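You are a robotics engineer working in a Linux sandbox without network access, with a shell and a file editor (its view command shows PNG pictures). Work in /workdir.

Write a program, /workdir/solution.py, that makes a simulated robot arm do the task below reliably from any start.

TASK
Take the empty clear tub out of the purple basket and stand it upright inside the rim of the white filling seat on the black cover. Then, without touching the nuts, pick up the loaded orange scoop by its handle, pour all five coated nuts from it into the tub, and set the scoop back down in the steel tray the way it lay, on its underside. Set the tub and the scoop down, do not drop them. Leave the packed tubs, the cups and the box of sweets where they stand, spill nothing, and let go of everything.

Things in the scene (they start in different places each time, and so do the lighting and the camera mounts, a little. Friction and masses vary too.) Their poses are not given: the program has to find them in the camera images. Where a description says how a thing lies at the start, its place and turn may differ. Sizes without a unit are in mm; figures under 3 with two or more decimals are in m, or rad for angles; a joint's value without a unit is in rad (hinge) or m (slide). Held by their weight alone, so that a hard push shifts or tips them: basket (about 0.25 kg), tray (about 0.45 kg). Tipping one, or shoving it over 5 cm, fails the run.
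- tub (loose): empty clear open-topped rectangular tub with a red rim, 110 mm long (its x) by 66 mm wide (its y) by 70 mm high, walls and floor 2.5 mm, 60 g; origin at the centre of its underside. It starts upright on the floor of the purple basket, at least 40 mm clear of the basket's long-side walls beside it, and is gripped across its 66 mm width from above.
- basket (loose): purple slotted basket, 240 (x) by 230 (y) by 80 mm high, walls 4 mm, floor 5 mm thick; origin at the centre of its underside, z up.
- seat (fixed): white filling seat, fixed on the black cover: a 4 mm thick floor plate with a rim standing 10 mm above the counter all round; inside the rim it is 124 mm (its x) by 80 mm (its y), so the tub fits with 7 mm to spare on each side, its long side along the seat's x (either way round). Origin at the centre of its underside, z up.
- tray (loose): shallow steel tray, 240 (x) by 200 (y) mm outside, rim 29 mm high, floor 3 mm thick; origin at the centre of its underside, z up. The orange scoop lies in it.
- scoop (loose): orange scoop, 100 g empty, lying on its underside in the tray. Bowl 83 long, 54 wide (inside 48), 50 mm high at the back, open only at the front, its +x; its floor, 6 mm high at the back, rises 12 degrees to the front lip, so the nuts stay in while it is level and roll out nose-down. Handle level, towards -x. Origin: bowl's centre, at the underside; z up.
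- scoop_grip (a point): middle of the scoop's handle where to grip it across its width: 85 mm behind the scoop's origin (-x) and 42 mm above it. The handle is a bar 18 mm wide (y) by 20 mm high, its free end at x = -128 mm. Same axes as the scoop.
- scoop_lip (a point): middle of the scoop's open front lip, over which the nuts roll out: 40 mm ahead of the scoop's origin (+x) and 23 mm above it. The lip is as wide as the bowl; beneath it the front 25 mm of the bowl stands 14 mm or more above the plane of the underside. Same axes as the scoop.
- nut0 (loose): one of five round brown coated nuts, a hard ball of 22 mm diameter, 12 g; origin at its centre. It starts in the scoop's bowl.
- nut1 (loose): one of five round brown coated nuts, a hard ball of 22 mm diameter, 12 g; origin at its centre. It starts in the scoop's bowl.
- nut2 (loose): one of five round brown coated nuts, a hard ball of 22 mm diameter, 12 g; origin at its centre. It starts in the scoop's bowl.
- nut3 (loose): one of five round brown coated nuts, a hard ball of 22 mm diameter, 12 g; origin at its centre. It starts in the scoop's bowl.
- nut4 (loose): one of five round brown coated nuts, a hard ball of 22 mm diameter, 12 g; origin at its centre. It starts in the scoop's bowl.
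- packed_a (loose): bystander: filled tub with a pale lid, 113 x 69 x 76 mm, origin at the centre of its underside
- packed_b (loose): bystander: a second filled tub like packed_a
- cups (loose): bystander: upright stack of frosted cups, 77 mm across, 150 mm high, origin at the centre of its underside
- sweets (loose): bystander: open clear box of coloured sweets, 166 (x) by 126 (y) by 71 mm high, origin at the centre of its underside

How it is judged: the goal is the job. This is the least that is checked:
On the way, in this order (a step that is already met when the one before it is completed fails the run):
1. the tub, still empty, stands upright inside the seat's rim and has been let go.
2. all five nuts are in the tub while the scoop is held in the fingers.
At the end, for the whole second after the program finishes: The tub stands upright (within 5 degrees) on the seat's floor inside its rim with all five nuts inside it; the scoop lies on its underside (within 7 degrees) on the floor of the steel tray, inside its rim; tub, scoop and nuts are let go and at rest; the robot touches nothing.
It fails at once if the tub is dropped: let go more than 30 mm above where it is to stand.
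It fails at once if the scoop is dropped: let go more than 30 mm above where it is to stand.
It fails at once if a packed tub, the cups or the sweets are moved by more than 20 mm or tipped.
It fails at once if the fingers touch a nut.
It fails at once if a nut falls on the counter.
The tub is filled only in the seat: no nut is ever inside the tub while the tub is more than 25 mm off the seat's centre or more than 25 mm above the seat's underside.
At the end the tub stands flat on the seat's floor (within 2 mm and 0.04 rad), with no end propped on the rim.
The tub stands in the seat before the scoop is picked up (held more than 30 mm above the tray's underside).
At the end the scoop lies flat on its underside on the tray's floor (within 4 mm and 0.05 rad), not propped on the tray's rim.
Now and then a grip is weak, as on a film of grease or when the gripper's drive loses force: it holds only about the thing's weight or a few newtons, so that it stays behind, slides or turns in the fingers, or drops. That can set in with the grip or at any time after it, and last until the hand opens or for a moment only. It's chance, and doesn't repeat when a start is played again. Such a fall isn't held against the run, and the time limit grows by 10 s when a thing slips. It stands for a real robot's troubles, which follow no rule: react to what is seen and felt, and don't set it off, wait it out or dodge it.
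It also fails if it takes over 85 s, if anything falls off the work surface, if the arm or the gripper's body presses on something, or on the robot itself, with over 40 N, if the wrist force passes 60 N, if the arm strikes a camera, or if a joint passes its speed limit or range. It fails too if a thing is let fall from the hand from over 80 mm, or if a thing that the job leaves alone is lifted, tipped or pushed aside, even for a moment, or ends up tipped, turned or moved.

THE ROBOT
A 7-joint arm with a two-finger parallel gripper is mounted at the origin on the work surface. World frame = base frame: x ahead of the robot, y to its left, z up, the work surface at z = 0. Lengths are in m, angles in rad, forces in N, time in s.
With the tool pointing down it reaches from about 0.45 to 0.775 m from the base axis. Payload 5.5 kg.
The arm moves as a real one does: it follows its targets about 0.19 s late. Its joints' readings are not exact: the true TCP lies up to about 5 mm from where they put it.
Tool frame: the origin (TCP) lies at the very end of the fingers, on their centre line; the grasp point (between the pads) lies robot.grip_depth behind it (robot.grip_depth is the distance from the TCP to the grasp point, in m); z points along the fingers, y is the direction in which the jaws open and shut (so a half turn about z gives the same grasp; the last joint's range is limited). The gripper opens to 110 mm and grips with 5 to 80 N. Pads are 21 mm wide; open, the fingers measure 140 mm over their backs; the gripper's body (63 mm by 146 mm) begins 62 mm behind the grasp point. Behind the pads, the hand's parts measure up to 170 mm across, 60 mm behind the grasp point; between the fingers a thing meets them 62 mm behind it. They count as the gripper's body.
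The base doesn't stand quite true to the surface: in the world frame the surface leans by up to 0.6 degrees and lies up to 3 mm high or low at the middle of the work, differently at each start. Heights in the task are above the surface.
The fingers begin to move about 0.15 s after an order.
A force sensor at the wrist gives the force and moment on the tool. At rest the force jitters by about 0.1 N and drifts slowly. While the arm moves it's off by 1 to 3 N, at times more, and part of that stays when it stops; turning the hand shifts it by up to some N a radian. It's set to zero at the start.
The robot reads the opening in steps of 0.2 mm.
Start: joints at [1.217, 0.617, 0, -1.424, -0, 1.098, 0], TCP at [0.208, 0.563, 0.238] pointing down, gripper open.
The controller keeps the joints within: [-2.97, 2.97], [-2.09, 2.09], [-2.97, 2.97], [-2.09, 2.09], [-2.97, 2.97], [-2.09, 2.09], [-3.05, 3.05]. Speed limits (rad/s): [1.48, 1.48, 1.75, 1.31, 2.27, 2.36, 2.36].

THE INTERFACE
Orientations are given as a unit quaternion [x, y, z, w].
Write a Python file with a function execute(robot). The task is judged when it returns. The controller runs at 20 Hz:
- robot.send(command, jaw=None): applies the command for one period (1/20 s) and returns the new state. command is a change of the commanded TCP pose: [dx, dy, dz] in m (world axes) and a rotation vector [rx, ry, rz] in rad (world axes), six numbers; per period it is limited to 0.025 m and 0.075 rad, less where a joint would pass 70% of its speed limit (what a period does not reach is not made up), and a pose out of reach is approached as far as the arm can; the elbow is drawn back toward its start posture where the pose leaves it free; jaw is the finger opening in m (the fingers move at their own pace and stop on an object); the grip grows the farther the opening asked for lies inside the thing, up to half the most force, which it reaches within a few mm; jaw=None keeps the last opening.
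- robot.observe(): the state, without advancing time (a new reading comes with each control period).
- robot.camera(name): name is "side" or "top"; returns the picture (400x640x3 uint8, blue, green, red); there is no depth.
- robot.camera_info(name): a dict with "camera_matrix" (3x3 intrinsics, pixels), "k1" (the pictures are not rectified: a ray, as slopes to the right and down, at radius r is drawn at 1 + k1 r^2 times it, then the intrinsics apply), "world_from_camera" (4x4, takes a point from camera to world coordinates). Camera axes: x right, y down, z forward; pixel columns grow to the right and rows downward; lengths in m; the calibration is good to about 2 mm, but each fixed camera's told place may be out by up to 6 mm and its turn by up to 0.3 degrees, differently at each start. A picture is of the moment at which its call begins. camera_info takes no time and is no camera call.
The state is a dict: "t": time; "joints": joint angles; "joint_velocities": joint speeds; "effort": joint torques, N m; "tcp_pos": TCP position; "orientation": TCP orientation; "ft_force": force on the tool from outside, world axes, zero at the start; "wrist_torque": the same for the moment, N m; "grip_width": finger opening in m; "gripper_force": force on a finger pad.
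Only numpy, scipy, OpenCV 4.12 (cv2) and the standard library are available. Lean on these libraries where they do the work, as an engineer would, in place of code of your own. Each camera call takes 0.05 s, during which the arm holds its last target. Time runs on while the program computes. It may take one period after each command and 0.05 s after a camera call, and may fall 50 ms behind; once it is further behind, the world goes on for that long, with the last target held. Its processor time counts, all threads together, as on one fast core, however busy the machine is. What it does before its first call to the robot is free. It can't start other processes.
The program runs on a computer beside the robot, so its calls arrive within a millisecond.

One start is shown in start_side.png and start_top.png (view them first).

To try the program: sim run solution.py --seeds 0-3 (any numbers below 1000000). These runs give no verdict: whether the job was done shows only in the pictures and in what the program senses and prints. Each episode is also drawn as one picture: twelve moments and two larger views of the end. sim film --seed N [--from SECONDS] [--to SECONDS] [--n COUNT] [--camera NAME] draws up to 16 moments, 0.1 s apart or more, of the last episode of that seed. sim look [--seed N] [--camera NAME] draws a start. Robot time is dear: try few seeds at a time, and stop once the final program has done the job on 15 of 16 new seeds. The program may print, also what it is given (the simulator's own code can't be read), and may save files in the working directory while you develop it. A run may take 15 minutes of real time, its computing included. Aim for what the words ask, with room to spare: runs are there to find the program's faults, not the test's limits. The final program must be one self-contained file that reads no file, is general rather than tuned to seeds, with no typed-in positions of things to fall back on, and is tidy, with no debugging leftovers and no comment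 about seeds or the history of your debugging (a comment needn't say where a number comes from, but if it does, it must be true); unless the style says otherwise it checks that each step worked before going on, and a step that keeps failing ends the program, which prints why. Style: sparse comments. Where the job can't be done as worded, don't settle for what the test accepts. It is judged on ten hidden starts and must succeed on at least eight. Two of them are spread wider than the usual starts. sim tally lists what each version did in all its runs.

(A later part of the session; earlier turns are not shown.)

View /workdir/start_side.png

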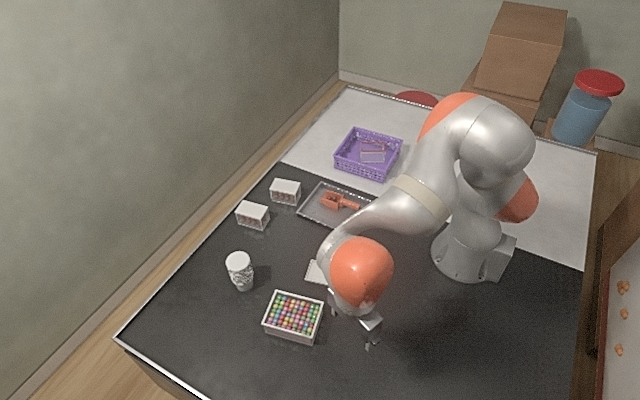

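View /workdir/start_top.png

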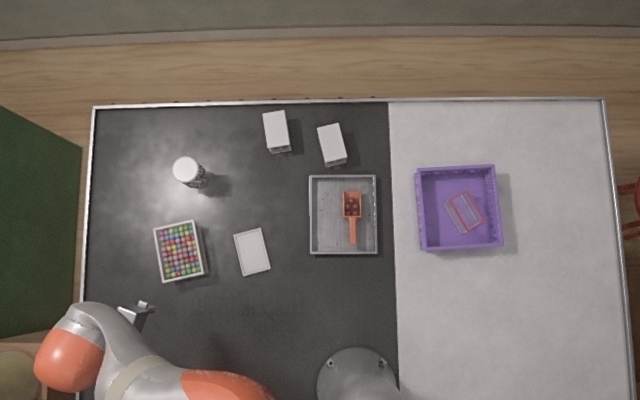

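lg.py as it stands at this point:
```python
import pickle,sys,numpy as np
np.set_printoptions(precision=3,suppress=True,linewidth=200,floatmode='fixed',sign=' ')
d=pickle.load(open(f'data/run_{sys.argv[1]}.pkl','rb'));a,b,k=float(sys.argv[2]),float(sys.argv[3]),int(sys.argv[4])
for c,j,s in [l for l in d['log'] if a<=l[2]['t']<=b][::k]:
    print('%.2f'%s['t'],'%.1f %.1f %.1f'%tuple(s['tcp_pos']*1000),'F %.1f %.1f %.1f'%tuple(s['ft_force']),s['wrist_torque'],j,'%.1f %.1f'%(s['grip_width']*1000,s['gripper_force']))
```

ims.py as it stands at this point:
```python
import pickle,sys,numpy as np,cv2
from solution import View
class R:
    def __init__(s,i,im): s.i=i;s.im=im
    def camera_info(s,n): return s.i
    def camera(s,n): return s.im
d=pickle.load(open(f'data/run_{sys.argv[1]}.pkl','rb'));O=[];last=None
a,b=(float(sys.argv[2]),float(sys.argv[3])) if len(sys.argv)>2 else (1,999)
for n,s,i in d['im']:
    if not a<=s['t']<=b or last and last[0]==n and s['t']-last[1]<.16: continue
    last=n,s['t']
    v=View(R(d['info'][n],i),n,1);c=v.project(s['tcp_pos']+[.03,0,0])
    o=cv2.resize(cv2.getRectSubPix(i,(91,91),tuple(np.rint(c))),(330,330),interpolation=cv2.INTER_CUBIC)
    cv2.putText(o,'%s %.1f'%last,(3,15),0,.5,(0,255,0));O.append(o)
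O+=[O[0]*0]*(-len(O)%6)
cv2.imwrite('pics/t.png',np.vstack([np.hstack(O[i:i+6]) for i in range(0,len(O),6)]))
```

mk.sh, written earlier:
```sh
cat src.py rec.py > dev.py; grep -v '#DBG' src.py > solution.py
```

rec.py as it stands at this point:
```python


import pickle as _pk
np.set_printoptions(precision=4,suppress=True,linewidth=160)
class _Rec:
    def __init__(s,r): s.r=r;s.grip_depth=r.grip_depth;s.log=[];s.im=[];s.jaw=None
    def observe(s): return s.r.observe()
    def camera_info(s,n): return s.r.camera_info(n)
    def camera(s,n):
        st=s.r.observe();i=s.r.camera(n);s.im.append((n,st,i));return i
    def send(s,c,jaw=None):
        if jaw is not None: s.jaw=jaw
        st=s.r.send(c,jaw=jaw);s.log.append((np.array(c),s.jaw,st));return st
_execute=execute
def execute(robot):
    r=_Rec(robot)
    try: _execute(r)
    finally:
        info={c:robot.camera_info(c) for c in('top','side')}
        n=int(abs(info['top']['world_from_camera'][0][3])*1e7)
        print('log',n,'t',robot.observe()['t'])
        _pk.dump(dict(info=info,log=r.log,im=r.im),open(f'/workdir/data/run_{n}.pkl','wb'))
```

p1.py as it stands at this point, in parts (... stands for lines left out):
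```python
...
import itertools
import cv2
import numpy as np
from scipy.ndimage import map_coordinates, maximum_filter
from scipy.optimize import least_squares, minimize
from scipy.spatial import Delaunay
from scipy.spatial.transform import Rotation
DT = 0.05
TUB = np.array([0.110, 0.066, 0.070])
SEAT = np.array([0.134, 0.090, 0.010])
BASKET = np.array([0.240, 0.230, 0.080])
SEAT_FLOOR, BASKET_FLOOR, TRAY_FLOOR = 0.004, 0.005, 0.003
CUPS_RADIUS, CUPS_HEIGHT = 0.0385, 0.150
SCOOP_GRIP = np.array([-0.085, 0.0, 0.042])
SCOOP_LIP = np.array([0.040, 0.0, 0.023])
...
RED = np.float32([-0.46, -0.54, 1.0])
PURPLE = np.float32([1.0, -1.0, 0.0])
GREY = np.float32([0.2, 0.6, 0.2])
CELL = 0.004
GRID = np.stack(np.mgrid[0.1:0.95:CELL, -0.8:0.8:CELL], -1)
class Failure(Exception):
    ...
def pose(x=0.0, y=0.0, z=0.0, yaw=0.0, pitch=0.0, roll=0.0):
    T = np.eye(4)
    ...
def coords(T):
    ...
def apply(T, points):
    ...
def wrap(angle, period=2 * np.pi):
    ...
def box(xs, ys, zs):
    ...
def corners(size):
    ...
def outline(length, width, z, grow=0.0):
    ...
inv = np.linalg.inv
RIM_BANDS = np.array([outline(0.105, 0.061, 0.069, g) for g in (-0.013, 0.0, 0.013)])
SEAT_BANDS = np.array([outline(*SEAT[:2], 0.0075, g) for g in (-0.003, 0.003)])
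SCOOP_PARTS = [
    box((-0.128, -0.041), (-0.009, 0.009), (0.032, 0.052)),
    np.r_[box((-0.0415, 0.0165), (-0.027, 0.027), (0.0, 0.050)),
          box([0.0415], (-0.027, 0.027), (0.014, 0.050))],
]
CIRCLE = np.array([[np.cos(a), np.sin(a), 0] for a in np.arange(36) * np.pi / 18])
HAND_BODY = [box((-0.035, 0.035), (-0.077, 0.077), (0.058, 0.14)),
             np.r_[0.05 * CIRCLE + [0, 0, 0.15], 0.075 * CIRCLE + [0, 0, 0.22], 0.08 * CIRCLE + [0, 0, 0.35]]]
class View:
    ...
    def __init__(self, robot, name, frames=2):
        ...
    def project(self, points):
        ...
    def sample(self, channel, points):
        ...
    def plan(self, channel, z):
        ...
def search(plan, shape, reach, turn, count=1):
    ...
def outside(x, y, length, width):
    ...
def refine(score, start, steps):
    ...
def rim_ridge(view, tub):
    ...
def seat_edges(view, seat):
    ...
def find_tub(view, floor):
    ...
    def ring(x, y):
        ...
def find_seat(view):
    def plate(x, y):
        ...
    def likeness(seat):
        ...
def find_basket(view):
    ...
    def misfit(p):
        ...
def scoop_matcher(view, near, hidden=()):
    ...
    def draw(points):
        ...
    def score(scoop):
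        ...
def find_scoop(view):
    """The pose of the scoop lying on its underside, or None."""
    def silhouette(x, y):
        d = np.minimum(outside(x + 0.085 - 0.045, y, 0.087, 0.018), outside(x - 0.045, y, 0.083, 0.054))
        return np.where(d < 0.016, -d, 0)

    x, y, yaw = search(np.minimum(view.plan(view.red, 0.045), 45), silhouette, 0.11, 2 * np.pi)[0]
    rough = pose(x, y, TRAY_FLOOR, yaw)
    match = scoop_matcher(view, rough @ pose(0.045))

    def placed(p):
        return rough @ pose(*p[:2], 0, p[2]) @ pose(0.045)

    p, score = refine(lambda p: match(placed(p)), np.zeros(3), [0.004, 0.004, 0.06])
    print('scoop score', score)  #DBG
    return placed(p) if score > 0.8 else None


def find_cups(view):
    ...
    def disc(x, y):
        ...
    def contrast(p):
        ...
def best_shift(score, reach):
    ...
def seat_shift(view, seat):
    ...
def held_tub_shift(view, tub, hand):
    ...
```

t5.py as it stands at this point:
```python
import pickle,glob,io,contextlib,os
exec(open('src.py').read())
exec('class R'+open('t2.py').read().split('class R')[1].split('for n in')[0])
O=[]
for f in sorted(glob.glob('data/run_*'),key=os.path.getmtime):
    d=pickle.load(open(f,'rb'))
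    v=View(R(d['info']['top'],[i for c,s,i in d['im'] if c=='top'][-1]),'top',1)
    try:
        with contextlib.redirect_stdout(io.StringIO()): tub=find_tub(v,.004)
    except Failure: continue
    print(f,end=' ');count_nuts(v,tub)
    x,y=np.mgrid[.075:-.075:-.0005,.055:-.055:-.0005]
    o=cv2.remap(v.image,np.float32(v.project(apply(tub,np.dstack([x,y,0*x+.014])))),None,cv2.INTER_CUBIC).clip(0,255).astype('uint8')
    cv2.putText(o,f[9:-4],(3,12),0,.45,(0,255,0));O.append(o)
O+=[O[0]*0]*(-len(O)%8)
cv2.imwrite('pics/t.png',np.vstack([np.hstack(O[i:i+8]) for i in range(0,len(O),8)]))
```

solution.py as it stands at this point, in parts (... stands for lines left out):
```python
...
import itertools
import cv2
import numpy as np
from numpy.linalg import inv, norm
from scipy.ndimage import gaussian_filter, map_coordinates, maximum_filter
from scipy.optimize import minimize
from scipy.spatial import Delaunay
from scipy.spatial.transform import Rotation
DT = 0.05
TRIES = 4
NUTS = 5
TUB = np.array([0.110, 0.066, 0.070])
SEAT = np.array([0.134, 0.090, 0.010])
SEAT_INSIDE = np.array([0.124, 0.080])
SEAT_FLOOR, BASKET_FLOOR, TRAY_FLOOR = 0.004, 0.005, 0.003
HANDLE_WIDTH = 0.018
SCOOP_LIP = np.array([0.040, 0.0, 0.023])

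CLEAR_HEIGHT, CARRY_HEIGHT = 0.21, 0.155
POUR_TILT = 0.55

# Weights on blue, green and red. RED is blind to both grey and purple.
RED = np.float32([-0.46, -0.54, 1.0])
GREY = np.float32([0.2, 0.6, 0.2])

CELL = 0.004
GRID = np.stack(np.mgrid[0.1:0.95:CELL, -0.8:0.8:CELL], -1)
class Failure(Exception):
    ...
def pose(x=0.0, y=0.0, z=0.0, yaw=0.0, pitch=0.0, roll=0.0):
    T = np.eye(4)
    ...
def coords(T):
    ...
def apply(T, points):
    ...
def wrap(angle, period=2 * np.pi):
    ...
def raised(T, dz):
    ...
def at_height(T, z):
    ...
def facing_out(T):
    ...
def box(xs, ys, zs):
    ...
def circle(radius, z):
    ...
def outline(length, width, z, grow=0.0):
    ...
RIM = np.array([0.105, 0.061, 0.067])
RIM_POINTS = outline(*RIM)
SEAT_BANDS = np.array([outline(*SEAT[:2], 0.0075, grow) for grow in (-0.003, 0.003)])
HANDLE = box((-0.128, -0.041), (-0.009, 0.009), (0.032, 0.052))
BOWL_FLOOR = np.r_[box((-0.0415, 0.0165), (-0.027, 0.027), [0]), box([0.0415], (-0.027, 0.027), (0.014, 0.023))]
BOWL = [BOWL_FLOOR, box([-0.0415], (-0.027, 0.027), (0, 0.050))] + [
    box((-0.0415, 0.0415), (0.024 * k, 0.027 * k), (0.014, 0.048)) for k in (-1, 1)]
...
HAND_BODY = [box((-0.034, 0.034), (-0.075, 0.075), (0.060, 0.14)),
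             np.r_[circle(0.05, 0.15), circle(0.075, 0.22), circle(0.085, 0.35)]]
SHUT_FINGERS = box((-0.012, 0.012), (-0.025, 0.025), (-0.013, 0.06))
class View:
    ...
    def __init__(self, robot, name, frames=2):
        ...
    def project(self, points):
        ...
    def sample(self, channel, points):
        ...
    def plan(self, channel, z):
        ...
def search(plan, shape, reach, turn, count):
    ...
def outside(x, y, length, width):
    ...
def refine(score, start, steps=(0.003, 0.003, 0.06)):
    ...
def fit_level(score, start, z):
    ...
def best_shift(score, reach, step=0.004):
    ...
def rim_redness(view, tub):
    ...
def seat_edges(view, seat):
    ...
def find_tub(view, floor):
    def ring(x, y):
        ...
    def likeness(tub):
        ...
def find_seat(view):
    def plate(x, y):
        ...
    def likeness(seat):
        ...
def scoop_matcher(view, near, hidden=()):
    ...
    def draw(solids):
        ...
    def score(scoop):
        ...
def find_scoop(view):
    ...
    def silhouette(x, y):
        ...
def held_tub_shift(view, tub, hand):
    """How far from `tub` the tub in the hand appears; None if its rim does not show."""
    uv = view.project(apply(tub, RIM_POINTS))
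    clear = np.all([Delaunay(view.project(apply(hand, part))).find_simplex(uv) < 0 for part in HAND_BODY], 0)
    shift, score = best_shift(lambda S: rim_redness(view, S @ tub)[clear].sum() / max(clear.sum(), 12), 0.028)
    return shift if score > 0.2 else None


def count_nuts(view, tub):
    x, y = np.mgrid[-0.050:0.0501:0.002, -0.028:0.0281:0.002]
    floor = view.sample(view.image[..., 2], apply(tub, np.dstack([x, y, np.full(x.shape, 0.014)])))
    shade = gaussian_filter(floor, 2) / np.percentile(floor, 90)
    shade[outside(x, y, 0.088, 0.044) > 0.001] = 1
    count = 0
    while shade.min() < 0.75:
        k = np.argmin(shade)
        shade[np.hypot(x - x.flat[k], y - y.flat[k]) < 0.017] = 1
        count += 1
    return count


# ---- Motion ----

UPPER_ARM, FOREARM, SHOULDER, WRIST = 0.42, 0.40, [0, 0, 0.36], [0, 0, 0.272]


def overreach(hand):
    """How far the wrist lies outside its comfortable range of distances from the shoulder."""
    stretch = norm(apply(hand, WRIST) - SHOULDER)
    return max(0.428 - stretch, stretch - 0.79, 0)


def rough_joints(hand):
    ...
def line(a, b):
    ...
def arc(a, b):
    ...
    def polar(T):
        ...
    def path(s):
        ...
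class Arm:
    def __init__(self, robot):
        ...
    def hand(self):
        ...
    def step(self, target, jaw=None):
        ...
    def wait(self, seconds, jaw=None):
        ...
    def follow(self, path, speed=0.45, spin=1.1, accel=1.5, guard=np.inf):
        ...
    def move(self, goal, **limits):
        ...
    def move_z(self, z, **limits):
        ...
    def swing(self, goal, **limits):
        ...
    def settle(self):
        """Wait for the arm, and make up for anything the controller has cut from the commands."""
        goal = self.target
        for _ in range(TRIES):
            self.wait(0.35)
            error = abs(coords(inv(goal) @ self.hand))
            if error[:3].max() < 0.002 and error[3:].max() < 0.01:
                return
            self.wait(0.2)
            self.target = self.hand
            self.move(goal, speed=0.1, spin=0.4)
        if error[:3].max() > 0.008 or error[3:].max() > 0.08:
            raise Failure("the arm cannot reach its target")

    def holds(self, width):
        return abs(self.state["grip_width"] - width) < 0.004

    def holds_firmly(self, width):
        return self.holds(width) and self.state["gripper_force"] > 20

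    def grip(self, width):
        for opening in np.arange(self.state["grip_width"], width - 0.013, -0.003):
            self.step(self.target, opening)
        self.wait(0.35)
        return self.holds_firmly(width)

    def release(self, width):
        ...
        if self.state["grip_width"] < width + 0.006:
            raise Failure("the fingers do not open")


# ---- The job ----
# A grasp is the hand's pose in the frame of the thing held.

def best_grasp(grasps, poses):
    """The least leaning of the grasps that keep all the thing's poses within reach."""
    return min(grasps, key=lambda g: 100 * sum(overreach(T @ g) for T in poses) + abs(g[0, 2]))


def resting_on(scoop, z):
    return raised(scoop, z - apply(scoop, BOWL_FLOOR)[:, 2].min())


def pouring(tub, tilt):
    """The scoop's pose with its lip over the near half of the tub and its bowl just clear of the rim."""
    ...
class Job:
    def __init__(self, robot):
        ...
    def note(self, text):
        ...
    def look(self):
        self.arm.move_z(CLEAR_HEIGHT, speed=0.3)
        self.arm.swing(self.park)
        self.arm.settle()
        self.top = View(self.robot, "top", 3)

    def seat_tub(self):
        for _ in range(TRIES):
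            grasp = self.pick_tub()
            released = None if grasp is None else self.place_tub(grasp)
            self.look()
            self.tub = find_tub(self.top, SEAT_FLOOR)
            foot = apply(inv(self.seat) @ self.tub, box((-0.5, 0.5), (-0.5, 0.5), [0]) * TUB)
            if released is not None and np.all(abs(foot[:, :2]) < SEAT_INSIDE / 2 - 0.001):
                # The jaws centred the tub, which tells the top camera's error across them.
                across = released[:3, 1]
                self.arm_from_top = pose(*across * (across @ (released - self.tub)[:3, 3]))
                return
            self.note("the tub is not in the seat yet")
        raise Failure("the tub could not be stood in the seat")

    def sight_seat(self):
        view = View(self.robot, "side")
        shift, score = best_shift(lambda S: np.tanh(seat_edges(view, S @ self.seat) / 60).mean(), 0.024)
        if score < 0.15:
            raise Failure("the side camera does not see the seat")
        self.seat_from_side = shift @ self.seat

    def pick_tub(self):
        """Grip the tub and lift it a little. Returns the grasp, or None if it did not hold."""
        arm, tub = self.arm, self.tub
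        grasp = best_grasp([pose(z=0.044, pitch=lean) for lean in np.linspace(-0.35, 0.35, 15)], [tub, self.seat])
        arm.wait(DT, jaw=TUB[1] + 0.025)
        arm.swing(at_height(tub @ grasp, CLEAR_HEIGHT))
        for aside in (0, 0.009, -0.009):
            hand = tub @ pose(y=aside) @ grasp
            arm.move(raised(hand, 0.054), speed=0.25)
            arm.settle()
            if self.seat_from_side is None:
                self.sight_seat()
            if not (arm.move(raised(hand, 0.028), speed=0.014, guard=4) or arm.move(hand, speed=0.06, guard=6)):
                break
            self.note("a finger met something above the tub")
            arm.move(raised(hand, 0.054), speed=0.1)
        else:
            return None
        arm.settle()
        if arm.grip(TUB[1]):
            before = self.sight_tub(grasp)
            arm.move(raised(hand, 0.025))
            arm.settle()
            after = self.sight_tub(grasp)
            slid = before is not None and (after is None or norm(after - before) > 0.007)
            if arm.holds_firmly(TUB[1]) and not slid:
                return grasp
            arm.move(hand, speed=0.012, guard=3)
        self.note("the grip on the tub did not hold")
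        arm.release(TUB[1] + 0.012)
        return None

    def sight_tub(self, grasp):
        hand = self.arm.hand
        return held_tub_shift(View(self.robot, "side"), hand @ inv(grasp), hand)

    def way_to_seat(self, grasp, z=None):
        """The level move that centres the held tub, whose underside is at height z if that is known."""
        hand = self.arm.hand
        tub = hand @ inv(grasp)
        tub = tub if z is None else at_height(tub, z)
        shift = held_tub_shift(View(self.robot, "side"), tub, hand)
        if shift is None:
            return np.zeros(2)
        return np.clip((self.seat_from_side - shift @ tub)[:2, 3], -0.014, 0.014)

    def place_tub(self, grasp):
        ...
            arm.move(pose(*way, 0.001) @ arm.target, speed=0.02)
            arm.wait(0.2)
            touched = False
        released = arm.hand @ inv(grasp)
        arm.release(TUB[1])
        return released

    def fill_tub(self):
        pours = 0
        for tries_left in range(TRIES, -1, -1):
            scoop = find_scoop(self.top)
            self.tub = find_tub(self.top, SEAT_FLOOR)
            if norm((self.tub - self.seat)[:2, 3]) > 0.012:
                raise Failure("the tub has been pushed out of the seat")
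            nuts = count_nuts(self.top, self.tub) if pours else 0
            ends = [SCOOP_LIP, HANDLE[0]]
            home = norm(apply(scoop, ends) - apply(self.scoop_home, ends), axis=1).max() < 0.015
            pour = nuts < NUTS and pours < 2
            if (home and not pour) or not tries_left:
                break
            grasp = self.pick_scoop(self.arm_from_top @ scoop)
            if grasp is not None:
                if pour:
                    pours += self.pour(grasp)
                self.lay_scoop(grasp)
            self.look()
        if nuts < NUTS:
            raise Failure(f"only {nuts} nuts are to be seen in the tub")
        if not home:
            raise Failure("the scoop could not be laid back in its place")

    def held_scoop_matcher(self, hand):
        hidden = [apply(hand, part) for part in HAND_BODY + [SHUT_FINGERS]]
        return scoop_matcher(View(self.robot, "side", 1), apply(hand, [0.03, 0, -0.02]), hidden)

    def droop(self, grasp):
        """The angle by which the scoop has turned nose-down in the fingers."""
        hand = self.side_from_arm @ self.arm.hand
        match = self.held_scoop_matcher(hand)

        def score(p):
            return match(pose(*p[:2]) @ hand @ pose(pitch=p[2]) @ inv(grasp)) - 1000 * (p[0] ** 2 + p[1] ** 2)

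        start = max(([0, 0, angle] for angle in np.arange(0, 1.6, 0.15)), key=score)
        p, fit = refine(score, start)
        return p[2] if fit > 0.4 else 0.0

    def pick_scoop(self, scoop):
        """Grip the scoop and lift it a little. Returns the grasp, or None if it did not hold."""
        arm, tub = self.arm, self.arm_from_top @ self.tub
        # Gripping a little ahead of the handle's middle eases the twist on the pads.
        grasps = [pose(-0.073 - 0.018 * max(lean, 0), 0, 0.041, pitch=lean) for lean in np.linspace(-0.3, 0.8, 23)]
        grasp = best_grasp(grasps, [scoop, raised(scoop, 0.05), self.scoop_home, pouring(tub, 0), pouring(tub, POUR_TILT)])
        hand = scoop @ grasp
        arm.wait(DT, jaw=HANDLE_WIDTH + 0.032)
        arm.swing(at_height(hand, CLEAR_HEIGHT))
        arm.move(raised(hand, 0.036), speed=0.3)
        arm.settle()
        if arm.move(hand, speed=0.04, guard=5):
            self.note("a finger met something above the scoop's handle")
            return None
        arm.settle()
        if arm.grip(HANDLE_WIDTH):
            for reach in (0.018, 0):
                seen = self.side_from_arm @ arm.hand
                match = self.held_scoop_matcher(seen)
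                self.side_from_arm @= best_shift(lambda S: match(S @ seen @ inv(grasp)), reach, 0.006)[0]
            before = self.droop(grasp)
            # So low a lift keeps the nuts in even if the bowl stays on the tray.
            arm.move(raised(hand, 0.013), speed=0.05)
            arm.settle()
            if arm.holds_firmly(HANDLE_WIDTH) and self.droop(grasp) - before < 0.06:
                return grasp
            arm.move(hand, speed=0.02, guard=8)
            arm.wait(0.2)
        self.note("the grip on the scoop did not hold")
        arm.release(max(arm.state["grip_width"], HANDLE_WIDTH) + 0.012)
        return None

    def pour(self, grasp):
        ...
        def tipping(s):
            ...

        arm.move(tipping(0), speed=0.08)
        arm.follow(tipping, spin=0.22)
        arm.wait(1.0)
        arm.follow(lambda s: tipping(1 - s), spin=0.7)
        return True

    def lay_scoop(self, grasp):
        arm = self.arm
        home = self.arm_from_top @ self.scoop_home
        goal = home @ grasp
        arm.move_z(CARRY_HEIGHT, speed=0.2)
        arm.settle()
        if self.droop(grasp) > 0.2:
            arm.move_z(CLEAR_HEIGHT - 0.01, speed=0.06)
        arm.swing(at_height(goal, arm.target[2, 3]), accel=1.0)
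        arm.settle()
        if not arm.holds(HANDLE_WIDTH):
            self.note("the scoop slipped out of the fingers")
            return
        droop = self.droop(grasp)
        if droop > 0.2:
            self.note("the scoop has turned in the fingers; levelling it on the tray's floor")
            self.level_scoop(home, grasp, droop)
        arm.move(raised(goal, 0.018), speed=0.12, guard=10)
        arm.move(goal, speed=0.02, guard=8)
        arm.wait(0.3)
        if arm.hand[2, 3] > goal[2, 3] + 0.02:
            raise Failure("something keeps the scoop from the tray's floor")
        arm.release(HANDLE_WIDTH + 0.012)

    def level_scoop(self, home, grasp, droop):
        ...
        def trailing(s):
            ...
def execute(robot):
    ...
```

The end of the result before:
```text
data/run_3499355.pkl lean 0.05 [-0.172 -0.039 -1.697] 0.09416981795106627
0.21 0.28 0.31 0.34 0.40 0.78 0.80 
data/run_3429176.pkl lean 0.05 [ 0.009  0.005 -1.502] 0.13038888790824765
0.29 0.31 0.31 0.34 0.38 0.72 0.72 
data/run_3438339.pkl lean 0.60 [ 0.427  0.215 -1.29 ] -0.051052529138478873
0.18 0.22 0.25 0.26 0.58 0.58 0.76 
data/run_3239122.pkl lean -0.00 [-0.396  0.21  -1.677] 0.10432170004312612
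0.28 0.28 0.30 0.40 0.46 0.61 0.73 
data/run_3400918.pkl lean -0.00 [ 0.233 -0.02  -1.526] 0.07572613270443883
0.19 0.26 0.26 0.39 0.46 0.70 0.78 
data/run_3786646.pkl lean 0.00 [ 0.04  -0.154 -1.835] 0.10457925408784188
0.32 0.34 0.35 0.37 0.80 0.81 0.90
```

```bash
cd /workdir; cat > ed.py <<'E'
s=open('src.py').read()
def sub(a,b,new):
    global s
    i=s.index(a);j=s.index(b,i);s=s[:i]+new+s[j:]
def rep(a,b):
    global s
    assert s.count(a)==1,a
    s=s.replace(a,b)
rep("POUR_TILT = 0.55","CARRY_TILT, POUR_TILT = -0.42, 0.55")
sub("def count_nuts","\n\n# ---- Motion",'''def count_nuts(view, empty, tub):
    """Count the brown patches on the tub's floor that the view of the empty tub lacks."""
    x, y = np.mgrid[-0.050:0.0501:0.002, -0.028:0.0281:0.002]
    floor = apply(tub, np.dstack([x, y, np.full(x.shape, 0.014)]))
    now, before = (gaussian_filter(v.sample(v.grey - v.red, floor), 2.5) for v in (view, empty))
    shade = np.where(outside(x, y, 0.090, 0.046) < 0, now / before, 1)
    count = 0
    while count < NUTS and shade.min() < 0.65:
        k = np.argmin(shade)
        print('%.2f' % shade.min(), end=' ')  #DBG
        shade[np.hypot(x - x.flat[k], y - y.flat[k]) < 0.018] = 1
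        count += 1
    print('nuts', count, 'next', shade.min())  #DBG
    return count
''')
rep("[0, 0, 0.272]\n","[0, 0, 0.272]\nFORCE_SENSOR = 0.19\n")
rep('''> 20
''','''> 35

    def twist(self):
        """The moment about the jaws' axis; only its changes at one orientation mean anything."""
        hand, readings = self.hand, []
        for _ in range(3):
            self.wait(DT)
            weight = [0, 0, self.state["ft_force"][2]]
            readings.append(self.state["wrist_torque"] + np.cross(FORCE_SENSOR * hand[:3, 2], weight))
        return np.mean(readings, 0) @ hand[:3, 1]
''')
sub("def best_grasp","def resting_on",'''def best_grasp(grasps, needed, wanted=()):
    """The least leaning grasp that keeps the thing's poses within reach."""
    def cost(g):
        lean = coords(g)[4]
        return lean ** 2 + 200 * sum(overreach(T @ g) for T in needed) + 4 * sum(overreach(T @ g) for T in wanted)

    return min(grasps, key=cost)


def nose_up(hand):
    """The hand tipped back, as far as it reaches, to keep the nuts at the back of the bowl."""
    tipped = (hand @ pose(pitch=tilt) for tilt in np.linspace(CARRY_TILT, 0, 15))
    return next((T for T in tipped if overreach(T) < 0.003), hand)


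''')
sub("        arm.settle()\n        if arm.grip(TUB[1]):","    def way_to_seat",'''        for _ in range(TRIES):
            arm.settle()
            if arm.grip(TUB[1]):
                before = self.sight_tub(grasp)
                arm.move(raised(hand, 0.022))
                arm.settle()
                after = self.sight_tub(grasp)
                slid = before is not None and (after is None or norm(after - before) > 0.009)
                if arm.holds_firmly(TUB[1]) and not slid:
                    return grasp
                arm.move(hand, speed=0.012, guard=3)
            self.note("the grip on the tub did not hold")
            between_fingers = arm.holds(TUB[1])
            arm.release(TUB[1] + 0.006)
            if not between_fingers:
                break
            arm.move(hand, speed=0.06)
        return None

    def sight_tub(self, grasp):
        hand = self.arm.hand
        return held_tub_shift(View(self.robot, "side"), hand @ inv(grasp), hand)

''')
sub("    def fill_tub","            ends =",'''    def fill_tub(self):
        empty, pours = self.top, 0
        for tries_left in range(TRIES, -1, -1):
            scoop = find_scoop(self.top)
            if norm((find_tub(self.top, SEAT_FLOOR) - self.seat)[:2, 3]) > 0.012:
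                raise Failure("the tub has been pushed out of the seat")
            nuts = count_nuts(self.top, empty, self.tub)
''')
rep("'tub', coords(inv(self.seat) @ self.tub)[:4])  #DBG\n            pour","'tub', coords(inv(self.seat) @ find_tub(self.top, SEAT_FLOOR))[:4])  #DBG\n            pour")
sub("        grasp = best_grasp(grasps, [scoop","    def lay_scoop",'''        needed = [scoop, raised(scoop, 0.05), self.scoop_home, pouring(tub, 0), pouring(tub, POUR_TILT)]
        carried = [T @ pose(-0.08, 0, 0.04, pitch=CARRY_TILT) @ pose(0.08, 0, -0.04) for T in needed[1::2]]
        grasp = best_grasp(grasps, needed, carried)
        print('lean', coords(grasp)[4])  #DBG
        hand = scoop @ grasp
        arm.wait(DT, jaw=HANDLE_WIDTH + 0.032)
        arm.swing(at_height(hand, CLEAR_HEIGHT))
        self.sight_scoop(scoop)
        arm.move(raised(hand, 0.038), speed=0.3)
        arm.settle()
        if arm.move(hand, speed=0.04, guard=5):
            self.note("a finger met something above the scoop's handle")
            return None
        for _ in range(TRIES):
            arm.settle()
            unloaded = arm.twist()
            if arm.grip(HANDLE_WIDTH):
                # So low a lift keeps the nuts in even if the bowl stays on the tray.
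                arm.move(raised(hand, 0.012), speed=0.05)
                arm.settle()
                twist = arm.twist() - unloaded
                print('twist', twist)  #DBG
                if twist > (0.045 if loaded else 0.02) and arm.holds_firmly(HANDLE_WIDTH):
                    return grasp
                arm.move(hand, speed=0.02, guard=14)
                arm.wait(0.2)
            self.note("the grip on the scoop did not hold")
            between_fingers = arm.holds(HANDLE_WIDTH)
            arm.release(max(arm.state["grip_width"], HANDLE_WIDTH) + 0.006)
            if not between_fingers:
                break
            arm.move(hand, speed=0.04)
        return None

    def pour(self, grasp):
        """Carry the scoop to the tub and tip it. False if it was lost on the way."""
        arm, tub = self.arm, self.arm_from_top @ self.tub
        above = nose_up(raised(pouring(tub, 0) @ grasp, 0.012))
        lifted = nose_up(at_height(arm.target, above[2, 3] - 0.005))
        print('tilts', coords(lifted @ inv(grasp))[4], coords(above @ inv(grasp))[4])  #DBG
        arm.move(at_height(lifted, arm.target[2, 3] + 0.004), spin=0.7)
        arm.move(lifted, speed=0.25, accel=1.2)
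        arm.swing(above, accel=1.2)
        arm.settle()
        if not arm.holds(HANDLE_WIDTH):
            return False
        droop = self.droop(grasp)
        held = grasp @ pose(pitch=-droop if droop > 0.08 else 0)
        start = max(coords(arm.target @ inv(held))[4], 0.05)
        if start > POUR_TILT:
            self.note("the scoop has swung down in the fingers")
            return False

        def tipping(s):
            return pouring(tub, start + s * (POUR_TILT - start)) @ held

        arm.move(tipping(0), speed=0.08, spin=0.5)
        arm.follow(tipping, spin=0.22)
        arm.wait(1.0)
        arm.move(at_height(pouring(tub, 0) @ grasp, CARRY_HEIGHT), spin=0.7)
        return True

''')
rep("def pick_scoop(self, scoop):","def pick_scoop(self, scoop, loaded):")
rep("self.pick_scoop(self.arm_from_top @ scoop)","self.pick_scoop(self.arm_from_top @ scoop, loaded=not pours)")
sub("    def held_scoop_matcher","    def droop",'''    def side_matcher(self, hand, near):
        hidden = [apply(hand, part) for part in HAND_BODY + [SHUT_FINGERS]]
        return scoop_matcher(View(self.robot, "side", 1), near, hidden)

    def sight_scoop(self, scoop):
        match = self.side_matcher(self.arm.hand, apply(scoop, [-0.045, 0, 0.03]))
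        self.side_from_arm, _ = best_shift(lambda S: match(S @ scoop), 0.018, 0.006)
        print('side from arm', self.side_from_arm[:2, 3], _)  #DBG

''')
rep("self.held_scoop_matcher(hand)","self.side_matcher(hand, apply(hand, [0.03, 0, -0.02]))")
rep("arm.move(goal, speed=0.02, guard=8)","arm.move(goal, speed=0.02, guard=14)")
rep('''        needed = [scoop, raised(scoop, 0.05), self.scoop_home, pouring(tub, 0), pouring(tub, POUR_TILT)]
        carried = [T @ pose(-0.08, 0, 0.04, pitch=CARRY_TILT) @ pose(0.08, 0, -0.04) for T in needed[1::2]]
        grasp = best_grasp(grasps, needed, carried)
''','''        level = [raised(scoop, 0.05), pouring(tub, 0)]
        carried = [T @ pose(-0.08, 0, 0.04, pitch=CARRY_TILT) @ pose(0.08, 0, -0.04) for T in level]
        grasp = best_grasp(grasps, level + [scoop, self.scoop_home, pouring(tub, POUR_TILT)], carried)
''')
open('src.py','w').write(s)
s=open('rec.py').read()
rep("        print('log'","""        L=[l[2] for l in r.log]
        print('DIPS',[(round(b['t'],2),round(b['gripper_force'])) for l,a,b in zip(r.log[1:],L,L[1:]) if a['gripper_force']>37>b['gripper_force'] and l[1]<a['grip_width']])
        print('log'""")
open('rec.py','w').write(s)
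E
python3 ed.py; sh mk.sh; sed -i 's/;count_nuts(v,tub)//' t5.py; sim run dev.py --seeds 10,16,31,25 | grep -v -e likeness -e 'held tub' -e 'scoop score'
```

```text
seed 10: ran (46.51 s, 1.01 s of it while the program computed)
  peaks (forces smoothed over 0.04 s; joint_speed as a share of its limit): {'wrist_N': 13.57, 'joint_speed': 0.7}
  printed:
    seat [0.514  0.3214 0.     0.0673] tub [ 0.4863 -0.2505  0.005   0.0196] scoop [0.583  0.0715 0.003  0.2834]
    seat side [-0.004   0.0061] 0.8504074811935425
    touch 16.4833 0.0034409031870927254 way [-0.0009  0.0023]
    tub in seat [ 0.0005 -0.0028  0.004  -0.0163]
    bias [ 0.0001 -0.0009  0.    ]
    nuts 0 next 1.0
    scoop off home [0.     0.     0.     0.0001] tub [ 0.0005 -0.0028  0.004  -0.0163]
    lean 0.10000000000000009
    side from arm [-0.0045  0.0108] 0.9330321550369263
    twist 0.11044818525287425
    tilts -0.4199999999999997 -0.41999999999999993
    settle 29.8833 [19.3 47.4  7.8 39.5  1.7 12.7]
    droop 31.1 [ 0.0005 -0.0002 -0.0883] 0.91
    droop 37.2 [ 0.0002 -0.0016  0.0149] 0.84
    droop 38.9 [0.0006 0.0005 0.0224] 0.96
    laid 0.0003618365551197669
    0.33 0.33 0.34 0.37 0.43 nuts 5 next 0.6419847
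    scoop off home [ 0.0003  0.0022  0.     -0.0106] tub [ 0.0006 -0.0026  0.004  -0.0031]
    44.7 s: done: the tub is seated and filled, and the scoop is back in the tray
    DIPS []
    log 3786646 t 45.2083
seed 16: ran (45.23 s, 0.98 s of it while the program computed)
  peaks (forces smoothed over 0.04 s; joint_speed as a share of its limit): {'wrist_N': 23.97, 'joint_speed': 0.54}
  printed:
    seat [0.37   0.206  0.     0.3576] tub [ 0.4861 -0.238   0.005   0.3942] scoop [ 0.5585  0.0052  0.003  -0.0065]
    seat side [ 0.0118 -0.0036] 0.8765920400619507
    touch 17.025 -0.0010295703629244896 way [ 0.0003 -0.0004]
    tub in seat [0.0005 0.0027 0.004  0.0012]
    bias [-0.0011  0.0029 -0.    ]
    nuts 0 next 1.0
    scoop off home [-0.0002 -0.0001  0.     -0.002 ] tub [0.0005 0.0027 0.004  0.0012]
    lean 0.6000000000000001
    side from arm [ 0.0139 -0.008 ] 0.903640627861023
    twist 0.09643156673745168
    tilts -0.41999999999999993 -0.029999999999999805
    droop 30.3 [-0.0002  0.0005  0.0298] 0.91
    droop 35.7 [-0.0006  0.0004  0.0249] 0.91
    droop 37.5 [-0.0007 -0.0016 -0.008 ] 0.92
    laid 0.00034365021539947
    0.25 0.25 0.31 0.31 0.32 nuts 5 next 0.79331434
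    scoop off home [ 0.0002 -0.0016  0.      0.0059] tub [ 0.003   0.0033  0.004  -0.0009]
    43.5 s: done: the tub is seated and filled, and the scoop is back in the tray
    DIPS []
    log 3438339 t 43.9333
seed 31: ran (47.03 s, 1.03 s of it while the program computed)
  peaks (forces smoothed over 0.04 s; joint_speed as a share of its limit): {'wrist_N': 10.54, 'joint_speed': 0.5}
  printed:
    seat [0.6822 0.1844 0.     0.5796] tub [ 0.4887 -0.2909  0.005  -0.6049] scoop [ 0.5144 -0.0028  0.003   0.0986]
    seat side [-0.0114 -0.0079] 0.7935633063316345
    touch 16.1417 0.005780199225657215 way [-0.0035  0.0045]
    touch 17.8417 0.005583855029980642 way [ 0.0014 -0.0021]
    tub in seat [ 0.      0.002   0.004  -0.0157]
    bias [-0.0004  0.0007  0.    ]
    nuts 0 next 1.0
    scoop off home [0. 0. 0. 0.] tub [ 0.      0.002   0.004  -0.0157]
    lean 0.2500000000000002
    side from arm [-0.0125 -0.0077] 0.9705072641372681
    twist 0.09421742760733454
    tilts -0.2999999999999996 -0.42000000000000015
    droop 31.1 [-0.0003  0.0001  0.0752] 0.92
    droop 37.8 [0.0004 0.0005 0.0222] 0.93
    droop 39.2 [0.0007 0.0006 0.017 ] 0.95
    laid 0.00030366084007251576
    0.29 0.32 0.32 0.33 0.37 nuts 5 next 0.5919547
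    scoop off home [-0.0001  0.0015  0.     -0.0052] tub [ 0.0014  0.0014  0.004  -0.0102]
    45.2 s: done: the tub is seated and filled, and the scoop is back in the tray
    DIPS []
    log 3299146 t 45.6667
seed 25: ran (51.46 s, 0.96 s of it while the program computed)
  peaks (forces smoothed over 0.04 s; joint_speed as a share of its limit): {'wrist_N': 16.59, 'joint_speed': 0.52}
  printed:
    seat [0.4142 0.3196 0.     0.5347] tub [ 0.5046 -0.4372  0.005  -1.0108] scoop [ 0.637   0.0106  0.003  -0.0186]
    seat side [0.0052 0.0014] 0.9214272499084473
    touch 18.4917 -0.0007525641190754967 way [-0.0006  0.0001]
    tub in seat [ 0.0006  0.0005  0.004  -0.0161]
    bias [ 0.0005 -0.0009  0.    ]
    nuts 0 next 1.0
    scoop off home [-0.0001  0.0008  0.      0.0008] tub [ 0.0006  0.0005  0.004  -0.0161]
    lean 0.5
    side from arm [0.0016 0.0023] 0.9235044121742249
    27.6 s: the grip on the scoop did not hold
    29.7 s: the grip on the scoop did not hold
    twist 0.10371781970755611
    tilts -0.41999999999999993 -0.3600000000000001
    droop 35.8 [0.0008 0.     0.0487] 0.91
    droop 41.9 [0.0012 0.0001 0.078 ] 0.89
    droop 43.8 [ 0.0011 -0.0012  0.0294] 0.71
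    laid 0.0006223292466053382
    0.30 0.32 0.33 0.34 0.39 nuts 5 next 0.65512186
    scoop off home [0.002  0.0009 0.     0.0115] tub [ 0.002   0.001   0.004  -0.0384]
    49.7 s: done: the tub is seated and filled, and the scoop is back in the tray
    DIPS [(27.52, 9), (29.52, 12), (31.57, 36)]
    log 3505179 t 50.1583
seed 10 drawn, picture: /workdir/pics/film_14_10.png
seed 16 drawn, picture: /workdir/pics/film_14_16.png
seed 25 drawn, picture: /workdir/pics/film_14_25.png
seed 31 drawn, picture: /workdir/pics/film_14_31.png
4 run
```

```bash
cd /workdir; python3 lg.py 3505179 27.1 33.4 2; python3 -c "
import pickle,numpy as np
np.set_printoptions(precision=2,suppress=True)
for n in (3786646,3438339,3299146,3505179):
    L=[l[2] for l in pickle.load(open(f'data/run_{n}.pkl','rb'))['log']];Q=np.array([s['joints'] for s in L]);print(Q.min(0),Q.max(0))
    if n==3786646:
        for s in L[::4]:
            if 27<s['t']<31: print(round(s['t'],1),s['joints'])
"; python3 ims.py 3505179
```

View /workdir/pics/t.png

```text
27.12 549.5 12.2 33.0 F -0.4 0.3 0.4 [-0.021 -0.735  0.011] 0.01693999999999997 27.5 0.0
27.23 549.5 12.2 33.0 F -0.3 0.4 0.4 [-0.025 -0.738  0.013] 0.010939999999999964 21.6 0.0
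27.32 549.5 12.2 33.0 F -0.3 0.3 0.7 [ 0.025 -0.713  0.030] 0.007939999999999961 17.9 39.9
27.43 549.5 12.2 33.0 F -0.3 0.4 0.7 [ 0.018 -0.711  0.017] 0.007939999999999961 17.9 39.9
27.52 549.5 12.2 33.0 F -0.3 0.2 0.4 [ 0.006 -0.727  0.013] 0.007939999999999961 17.9 9.5
27.62 549.5 12.2 33.0 F -0.4 0.3 0.3 [-0.022 -0.740  0.026] 0.007939999999999961 17.9 2.1
27.73 549.5 12.2 33.0 F -0.3 0.2 0.3 [-0.023 -0.737  0.011] 0.036000000000000004 17.9 2.1
27.82 549.5 12.2 33.0 F -0.3 0.4 0.4 [-0.021 -0.742  0.017] 0.036000000000000004 26.6 0.0
27.93 549.5 12.2 33.0 F -0.3 0.4 0.4 [-0.016 -0.740  0.020] 0.036000000000000004 35.0 0.0
28.02 549.5 12.2 33.0 F -0.3 0.4 0.4 [-0.020 -0.742  0.011] 0.036000000000000004 35.9 0.0
28.12 549.5 12.2 33.0 F -0.3 0.4 0.5 [-0.018 -0.731  0.010] 0.036000000000000004 36.1 0.0
28.23 549.5 12.2 33.0 F -0.4 0.4 0.4 [-0.025 -0.740  0.017] 0.036000000000000004 36.1 0.0
28.32 549.5 12.2 33.0 F -0.4 0.4 0.5 [-0.018 -0.736  0.007] 0.036000000000000004 36.1 0.0
28.43 549.5 12.2 33.0 F -0.4 0.4 0.4 [-0.024 -0.735  0.014] 0.036000000000000004 36.1 0.0
28.52 549.5 12.2 33.0 F -0.3 0.4 0.3 [-0.019 -0.737  0.007] 0.036000000000000004 36.1 0.0
28.62 549.5 12.2 33.0 F -0.4 0.4 0.4 [-0.023 -0.732  0.014] 0.036000000000000004 36.1 0.0
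28.73 549.5 12.2 33.0 F -0.3 0.4 0.3 [-0.014 -0.735  0.011] 0.036000000000000004 36.1 0.0
28.82 549.5 12.2 33.0 F -0.5 0.4 0.4 [-0.025 -0.741  0.007] 0.036093 36.1 0.0
28.93 549.5 12.2 33.0 F -0.4 0.5 0.4 [-0.011 -0.739  0.008] 0.030092999999999995 36.1 0.0
29.02 549.5 12.2 33.0 F -0.4 0.3 0.4 [-0.020 -0.727  0.014] 0.02409299999999999 34.0 0.0
29.12 549.5 12.2 33.0 F -0.4 0.5 0.4 [-0.018 -0.730  0.014] 0.018092999999999984 28.6 0.0
29.23 549.5 12.2 33.0 F -0.4 0.4 0.4 [-0.017 -0.730  0.010] 0.012092999999999979 22.7 0.0
29.32 549.5 12.2 33.0 F -0.3 0.3 0.8 [ 0.009 -0.716  0.022] 0.0060929999999999734 17.7 40.0
29.43 549.5 12.2 33.0 F -0.2 0.4 0.6 [ 0.013 -0.733  0.024] 0.0060929999999999734 17.7 40.0
29.52 549.5 12.2 33.0 F -0.4 0.3 0.7 [ 0.027 -0.702  0.018] 0.0060929999999999734 17.9 11.7
29.62 549.5 12.2 33.0 F -0.4 0.3 0.7 [ 0.026 -0.708  0.007] 0.0060929999999999734 17.9 8.3
29.73 549.5 12.2 33.0 F -0.3 0.4 0.7 [ 0.023 -0.706  0.010] 0.036000000000000004 17.9 8.2
29.82 549.5 12.2 33.0 F -0.3 0.4 0.8 [ 0.027 -0.713  0.001] 0.036000000000000004 17.9 8.2
29.93 549.5 12.2 33.0 F -0.4 0.4 0.4 [-0.026 -0.735  0.018] 0.036000000000000004 32.7 0.0
30.02 549.5 12.2 33.0 F -0.4 0.4 0.4 [-0.022 -0.726  0.006] 0.036000000000000004 35.6 0.0
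30.12 549.5 12.2 33.0 F -0.3 0.4 0.4 [-0.025 -0.725  0.026] 0.036000000000000004 35.9 0.0
30.23 549.5 12.2 33.0 F -0.3 0.5 0.4 [-0.028 -0.734  0.008] 0.036000000000000004 36.1 0.0
30.32 549.5 12.2 33.0 F -0.5 0.4 0.4 [-0.024 -0.730  0.012] 0.036000000000000004 36.1 0.0
30.43 549.5 12.2 33.0 F -0.4 0.4 0.4 [-0.027 -0.733  0.016] 0.036000000000000004 36.1 0.0
30.52 549.5 12.2 33.0 F -0.4 0.6 0.4 [-0.024 -0.730  0.016] 0.036000000000000004 36.1 0.0
30.62 549.5 12.2 33.0 F -0.4 0.4 0.4 [-0.015 -0.743  0.016] 0.036000000000000004 36.1 0.0
30.73 549.5 12.2 33.0 F -0.3 0.5 0.5 [-0.017 -0.731  0.018] 0.036000000000000004 36.1 0.0
30.82 549.5 12.2 33.0 F -0.4 0.4 0.4 [-0.023 -0.739  0.010] 0.036000000000000004 36.1 0.0
30.93 549.5 12.2 33.0 F -0.2 0.5 0.4 [-0.028 -0.739  0.003] 0.033093 36.1 0.0
31.02 549.5 12.2 33.0 F -0.3 0.4 0.5 [-0.030 -0.735  0.003] 0.027092999999999992 36.1 0.0
31.12 549.5 12.2 33.0 F -0.4 0.5 0.4 [-0.016 -0.746  0.006] 0.021092999999999987 31.6 0.0
31.23 549.5 12.2 33.0 F -0.3 0.4 0.3 [-0.017 -0.735  0.020] 0.015092999999999981 25.7 0.0
31.32 549.5 12.2 33.0 F -0.4 0.5 0.4 [-0.022 -0.740  0.011] 0.009092999999999976 19.7 0.0
31.43 549.5 12.2 33.0 F -0.4 0.5 0.6 [ 0.016 -0.719  0.021] 0.0060929999999999734 17.7 40.0
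31.52 549.5 12.2 33.0 F -0.4 0.4 0.6 [ 0.017 -0.730  0.021] 0.0060929999999999734 17.7 40.0
31.62 549.5 12.2 33.0 F -0.5 0.7 0.8 [ 0.049 -0.714  0.010] 0.0060929999999999734 17.9 35.6
31.73 549.5 12.2 33.0 F -0.4 0.6 0.7 [ 0.049 -0.713  0.011] 0.0060929999999999734 17.9 35.5
31.82 549.5 12.2 33.1 F -0.2 0.6 -0.6 [ 0.017 -0.800  0.008] 0.0060929999999999734 17.9 35.5
31.93 549.4 12.2 34.3 F -0.7 0.4 -1.1 [ 0.003 -0.829  0.006] 0.0060929999999999734 17.9 35.5
32.02 549.4 12.2 37.4 F -0.0 0.2 -0.7 [-0.006 -0.812  0.015] 0.0060929999999999734 17.9 35.5
32.12 549.5 12.2 41.1 F -0.5 -0.3 -0.8 [-0.018 -0.744  0.009] 0.0060929999999999734 17.9 40.0
32.23 549.5 12.2 43.4 F -0.2 0.1 -1.0 [-0.010 -0.755  0.014] 0.0060929999999999734 17.9 40.0
32.33 549.5 12.2 44.4 F 0.1 -0.1 -1.1 [-0.018 -0.754  0.009] 0.0060929999999999734 17.9 40.0
32.42 549.4 12.2 44.8 F -0.1 0.1 -1.0 [-0.014 -0.746  0.007] 0.0060929999999999734 17.9 40.0
32.52 549.4 12.2 44.9 F -0.1 0.2 -1.0 [-0.018 -0.762  0.006] 0.0060929999999999734 17.9 40.0
32.62 549.4 12.2 45.0 F -0.0 0.1 -1.1 [-0.024 -0.764  0.006] 0.0060929999999999734 17.9 40.0
32.73 549.5 12.2 44.9 F 0.4 0.1 -1.3 [-0.011 -0.766  0.010] 0.0060929999999999734 17.9 40.0
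32.83 549.6 12.2 44.9 F 1.0 0.2 -1.2 [-0.006 -0.763 -0.000] 0.0060929999999999734 17.9 40.0
32.92 550.1 12.2 44.8 F -0.1 -0.3 -1.6 [-0.025 -0.714  0.018] 0.0060929999999999734 17.9 40.0
33.02 550.8 12.2 45.0 F 0.1 0.2 -2.0 [-0.026 -0.605  0.004] 0.0060929999999999734 17.9 40.0
33.12 551.5 12.2 45.2 F -0.1 -0.4 -0.7 [-0.004 -0.505  0.012] 0.0060929999999999734 17.9 40.0
33.23 552.3 12.1 45.5 F -0.5 0.8 -1.4 [-0.019 -0.388  0.012] 0.0060929999999999734 17.9 40.0
33.33 553.1 12.1 45.9 F -0.4 -0.1 -1.3 [-0.017 -0.271 -0.001] 0.0060929999999999734 17.9 40.0
[-0.45  0.51 -0.44 -2.09 -0.16  0.12 -0.64] [ 1.22  0.91  0.25 -1.29  0.23  1.53  0.74]
27.2 [ 0.11  0.78 -0.02 -1.76  0.02  0.62 -0.2 ]
27.4 [ 0.08  0.74  0.01 -1.86  0.03  0.45 -0.23]
27.6 [ 0.03  0.71  0.06 -1.96  0.05  0.26 -0.26]
27.8 [-0.02  0.7   0.1  -2.02  0.05  0.14 -0.29]
28.0 [-0.03  0.67  0.11 -2.03  0.05  0.13 -0.29]
28.2 [-0.03  0.59  0.11 -2.04  0.05  0.21 -0.28]
28.4 [-0.03  0.54  0.11 -2.04  0.06  0.26 -0.28]
28.6 [ 0.03  0.53  0.08 -2.04  0.06  0.26 -0.23]
28.8 [ 0.21  0.52 -0.01 -2.05  0.06  0.26 -0.09]
29.0 [ 0.41  0.51 -0.11 -2.06  0.06  0.25  0.06]
29.2 [ 0.62  0.51 -0.21 -2.07  0.06  0.26  0.23]
29.4 [ 0.82  0.52 -0.31 -2.08  0.06  0.28  0.39]
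29.6 [ 0.96  0.52 -0.37 -2.09  0.05  0.29  0.51]
29.8 [ 1.    0.52 -0.39 -2.09  0.05  0.3   0.55]
30.0 [ 1.    0.52 -0.39 -2.09  0.05  0.3   0.55]
30.2 [ 1.    0.52 -0.39 -2.09  0.05  0.3   0.55]
30.4 [ 1.03  0.53 -0.4  -2.08  0.04  0.31  0.58]
30.6 [ 1.09  0.54 -0.42 -2.07  0.04  0.32  0.64]
30.8 [ 1.14  0.55 -0.44 -2.05  0.03  0.34  0.71]
31.0 [ 1.16  0.55 -0.44 -2.05  0.03  0.35  0.73]
[-0.4   0.36 -0.25 -2.04 -0.18  0.48 -0.92] [ 1.22  1.05  0.28 -1.38  0.12  1.73  0.18]
[-0.51  0.49 -0.36 -2.06 -0.17  0.4  -0.38] [ 1.22  1.3   0.27 -0.56  0.25  2.05  0.12]
[-0.7   0.49 -0.34 -2.05 -0.22  0.59 -0.05] [ 1.22  1.13  0.27 -1.14  0.27  1.85  0.3 ]
```

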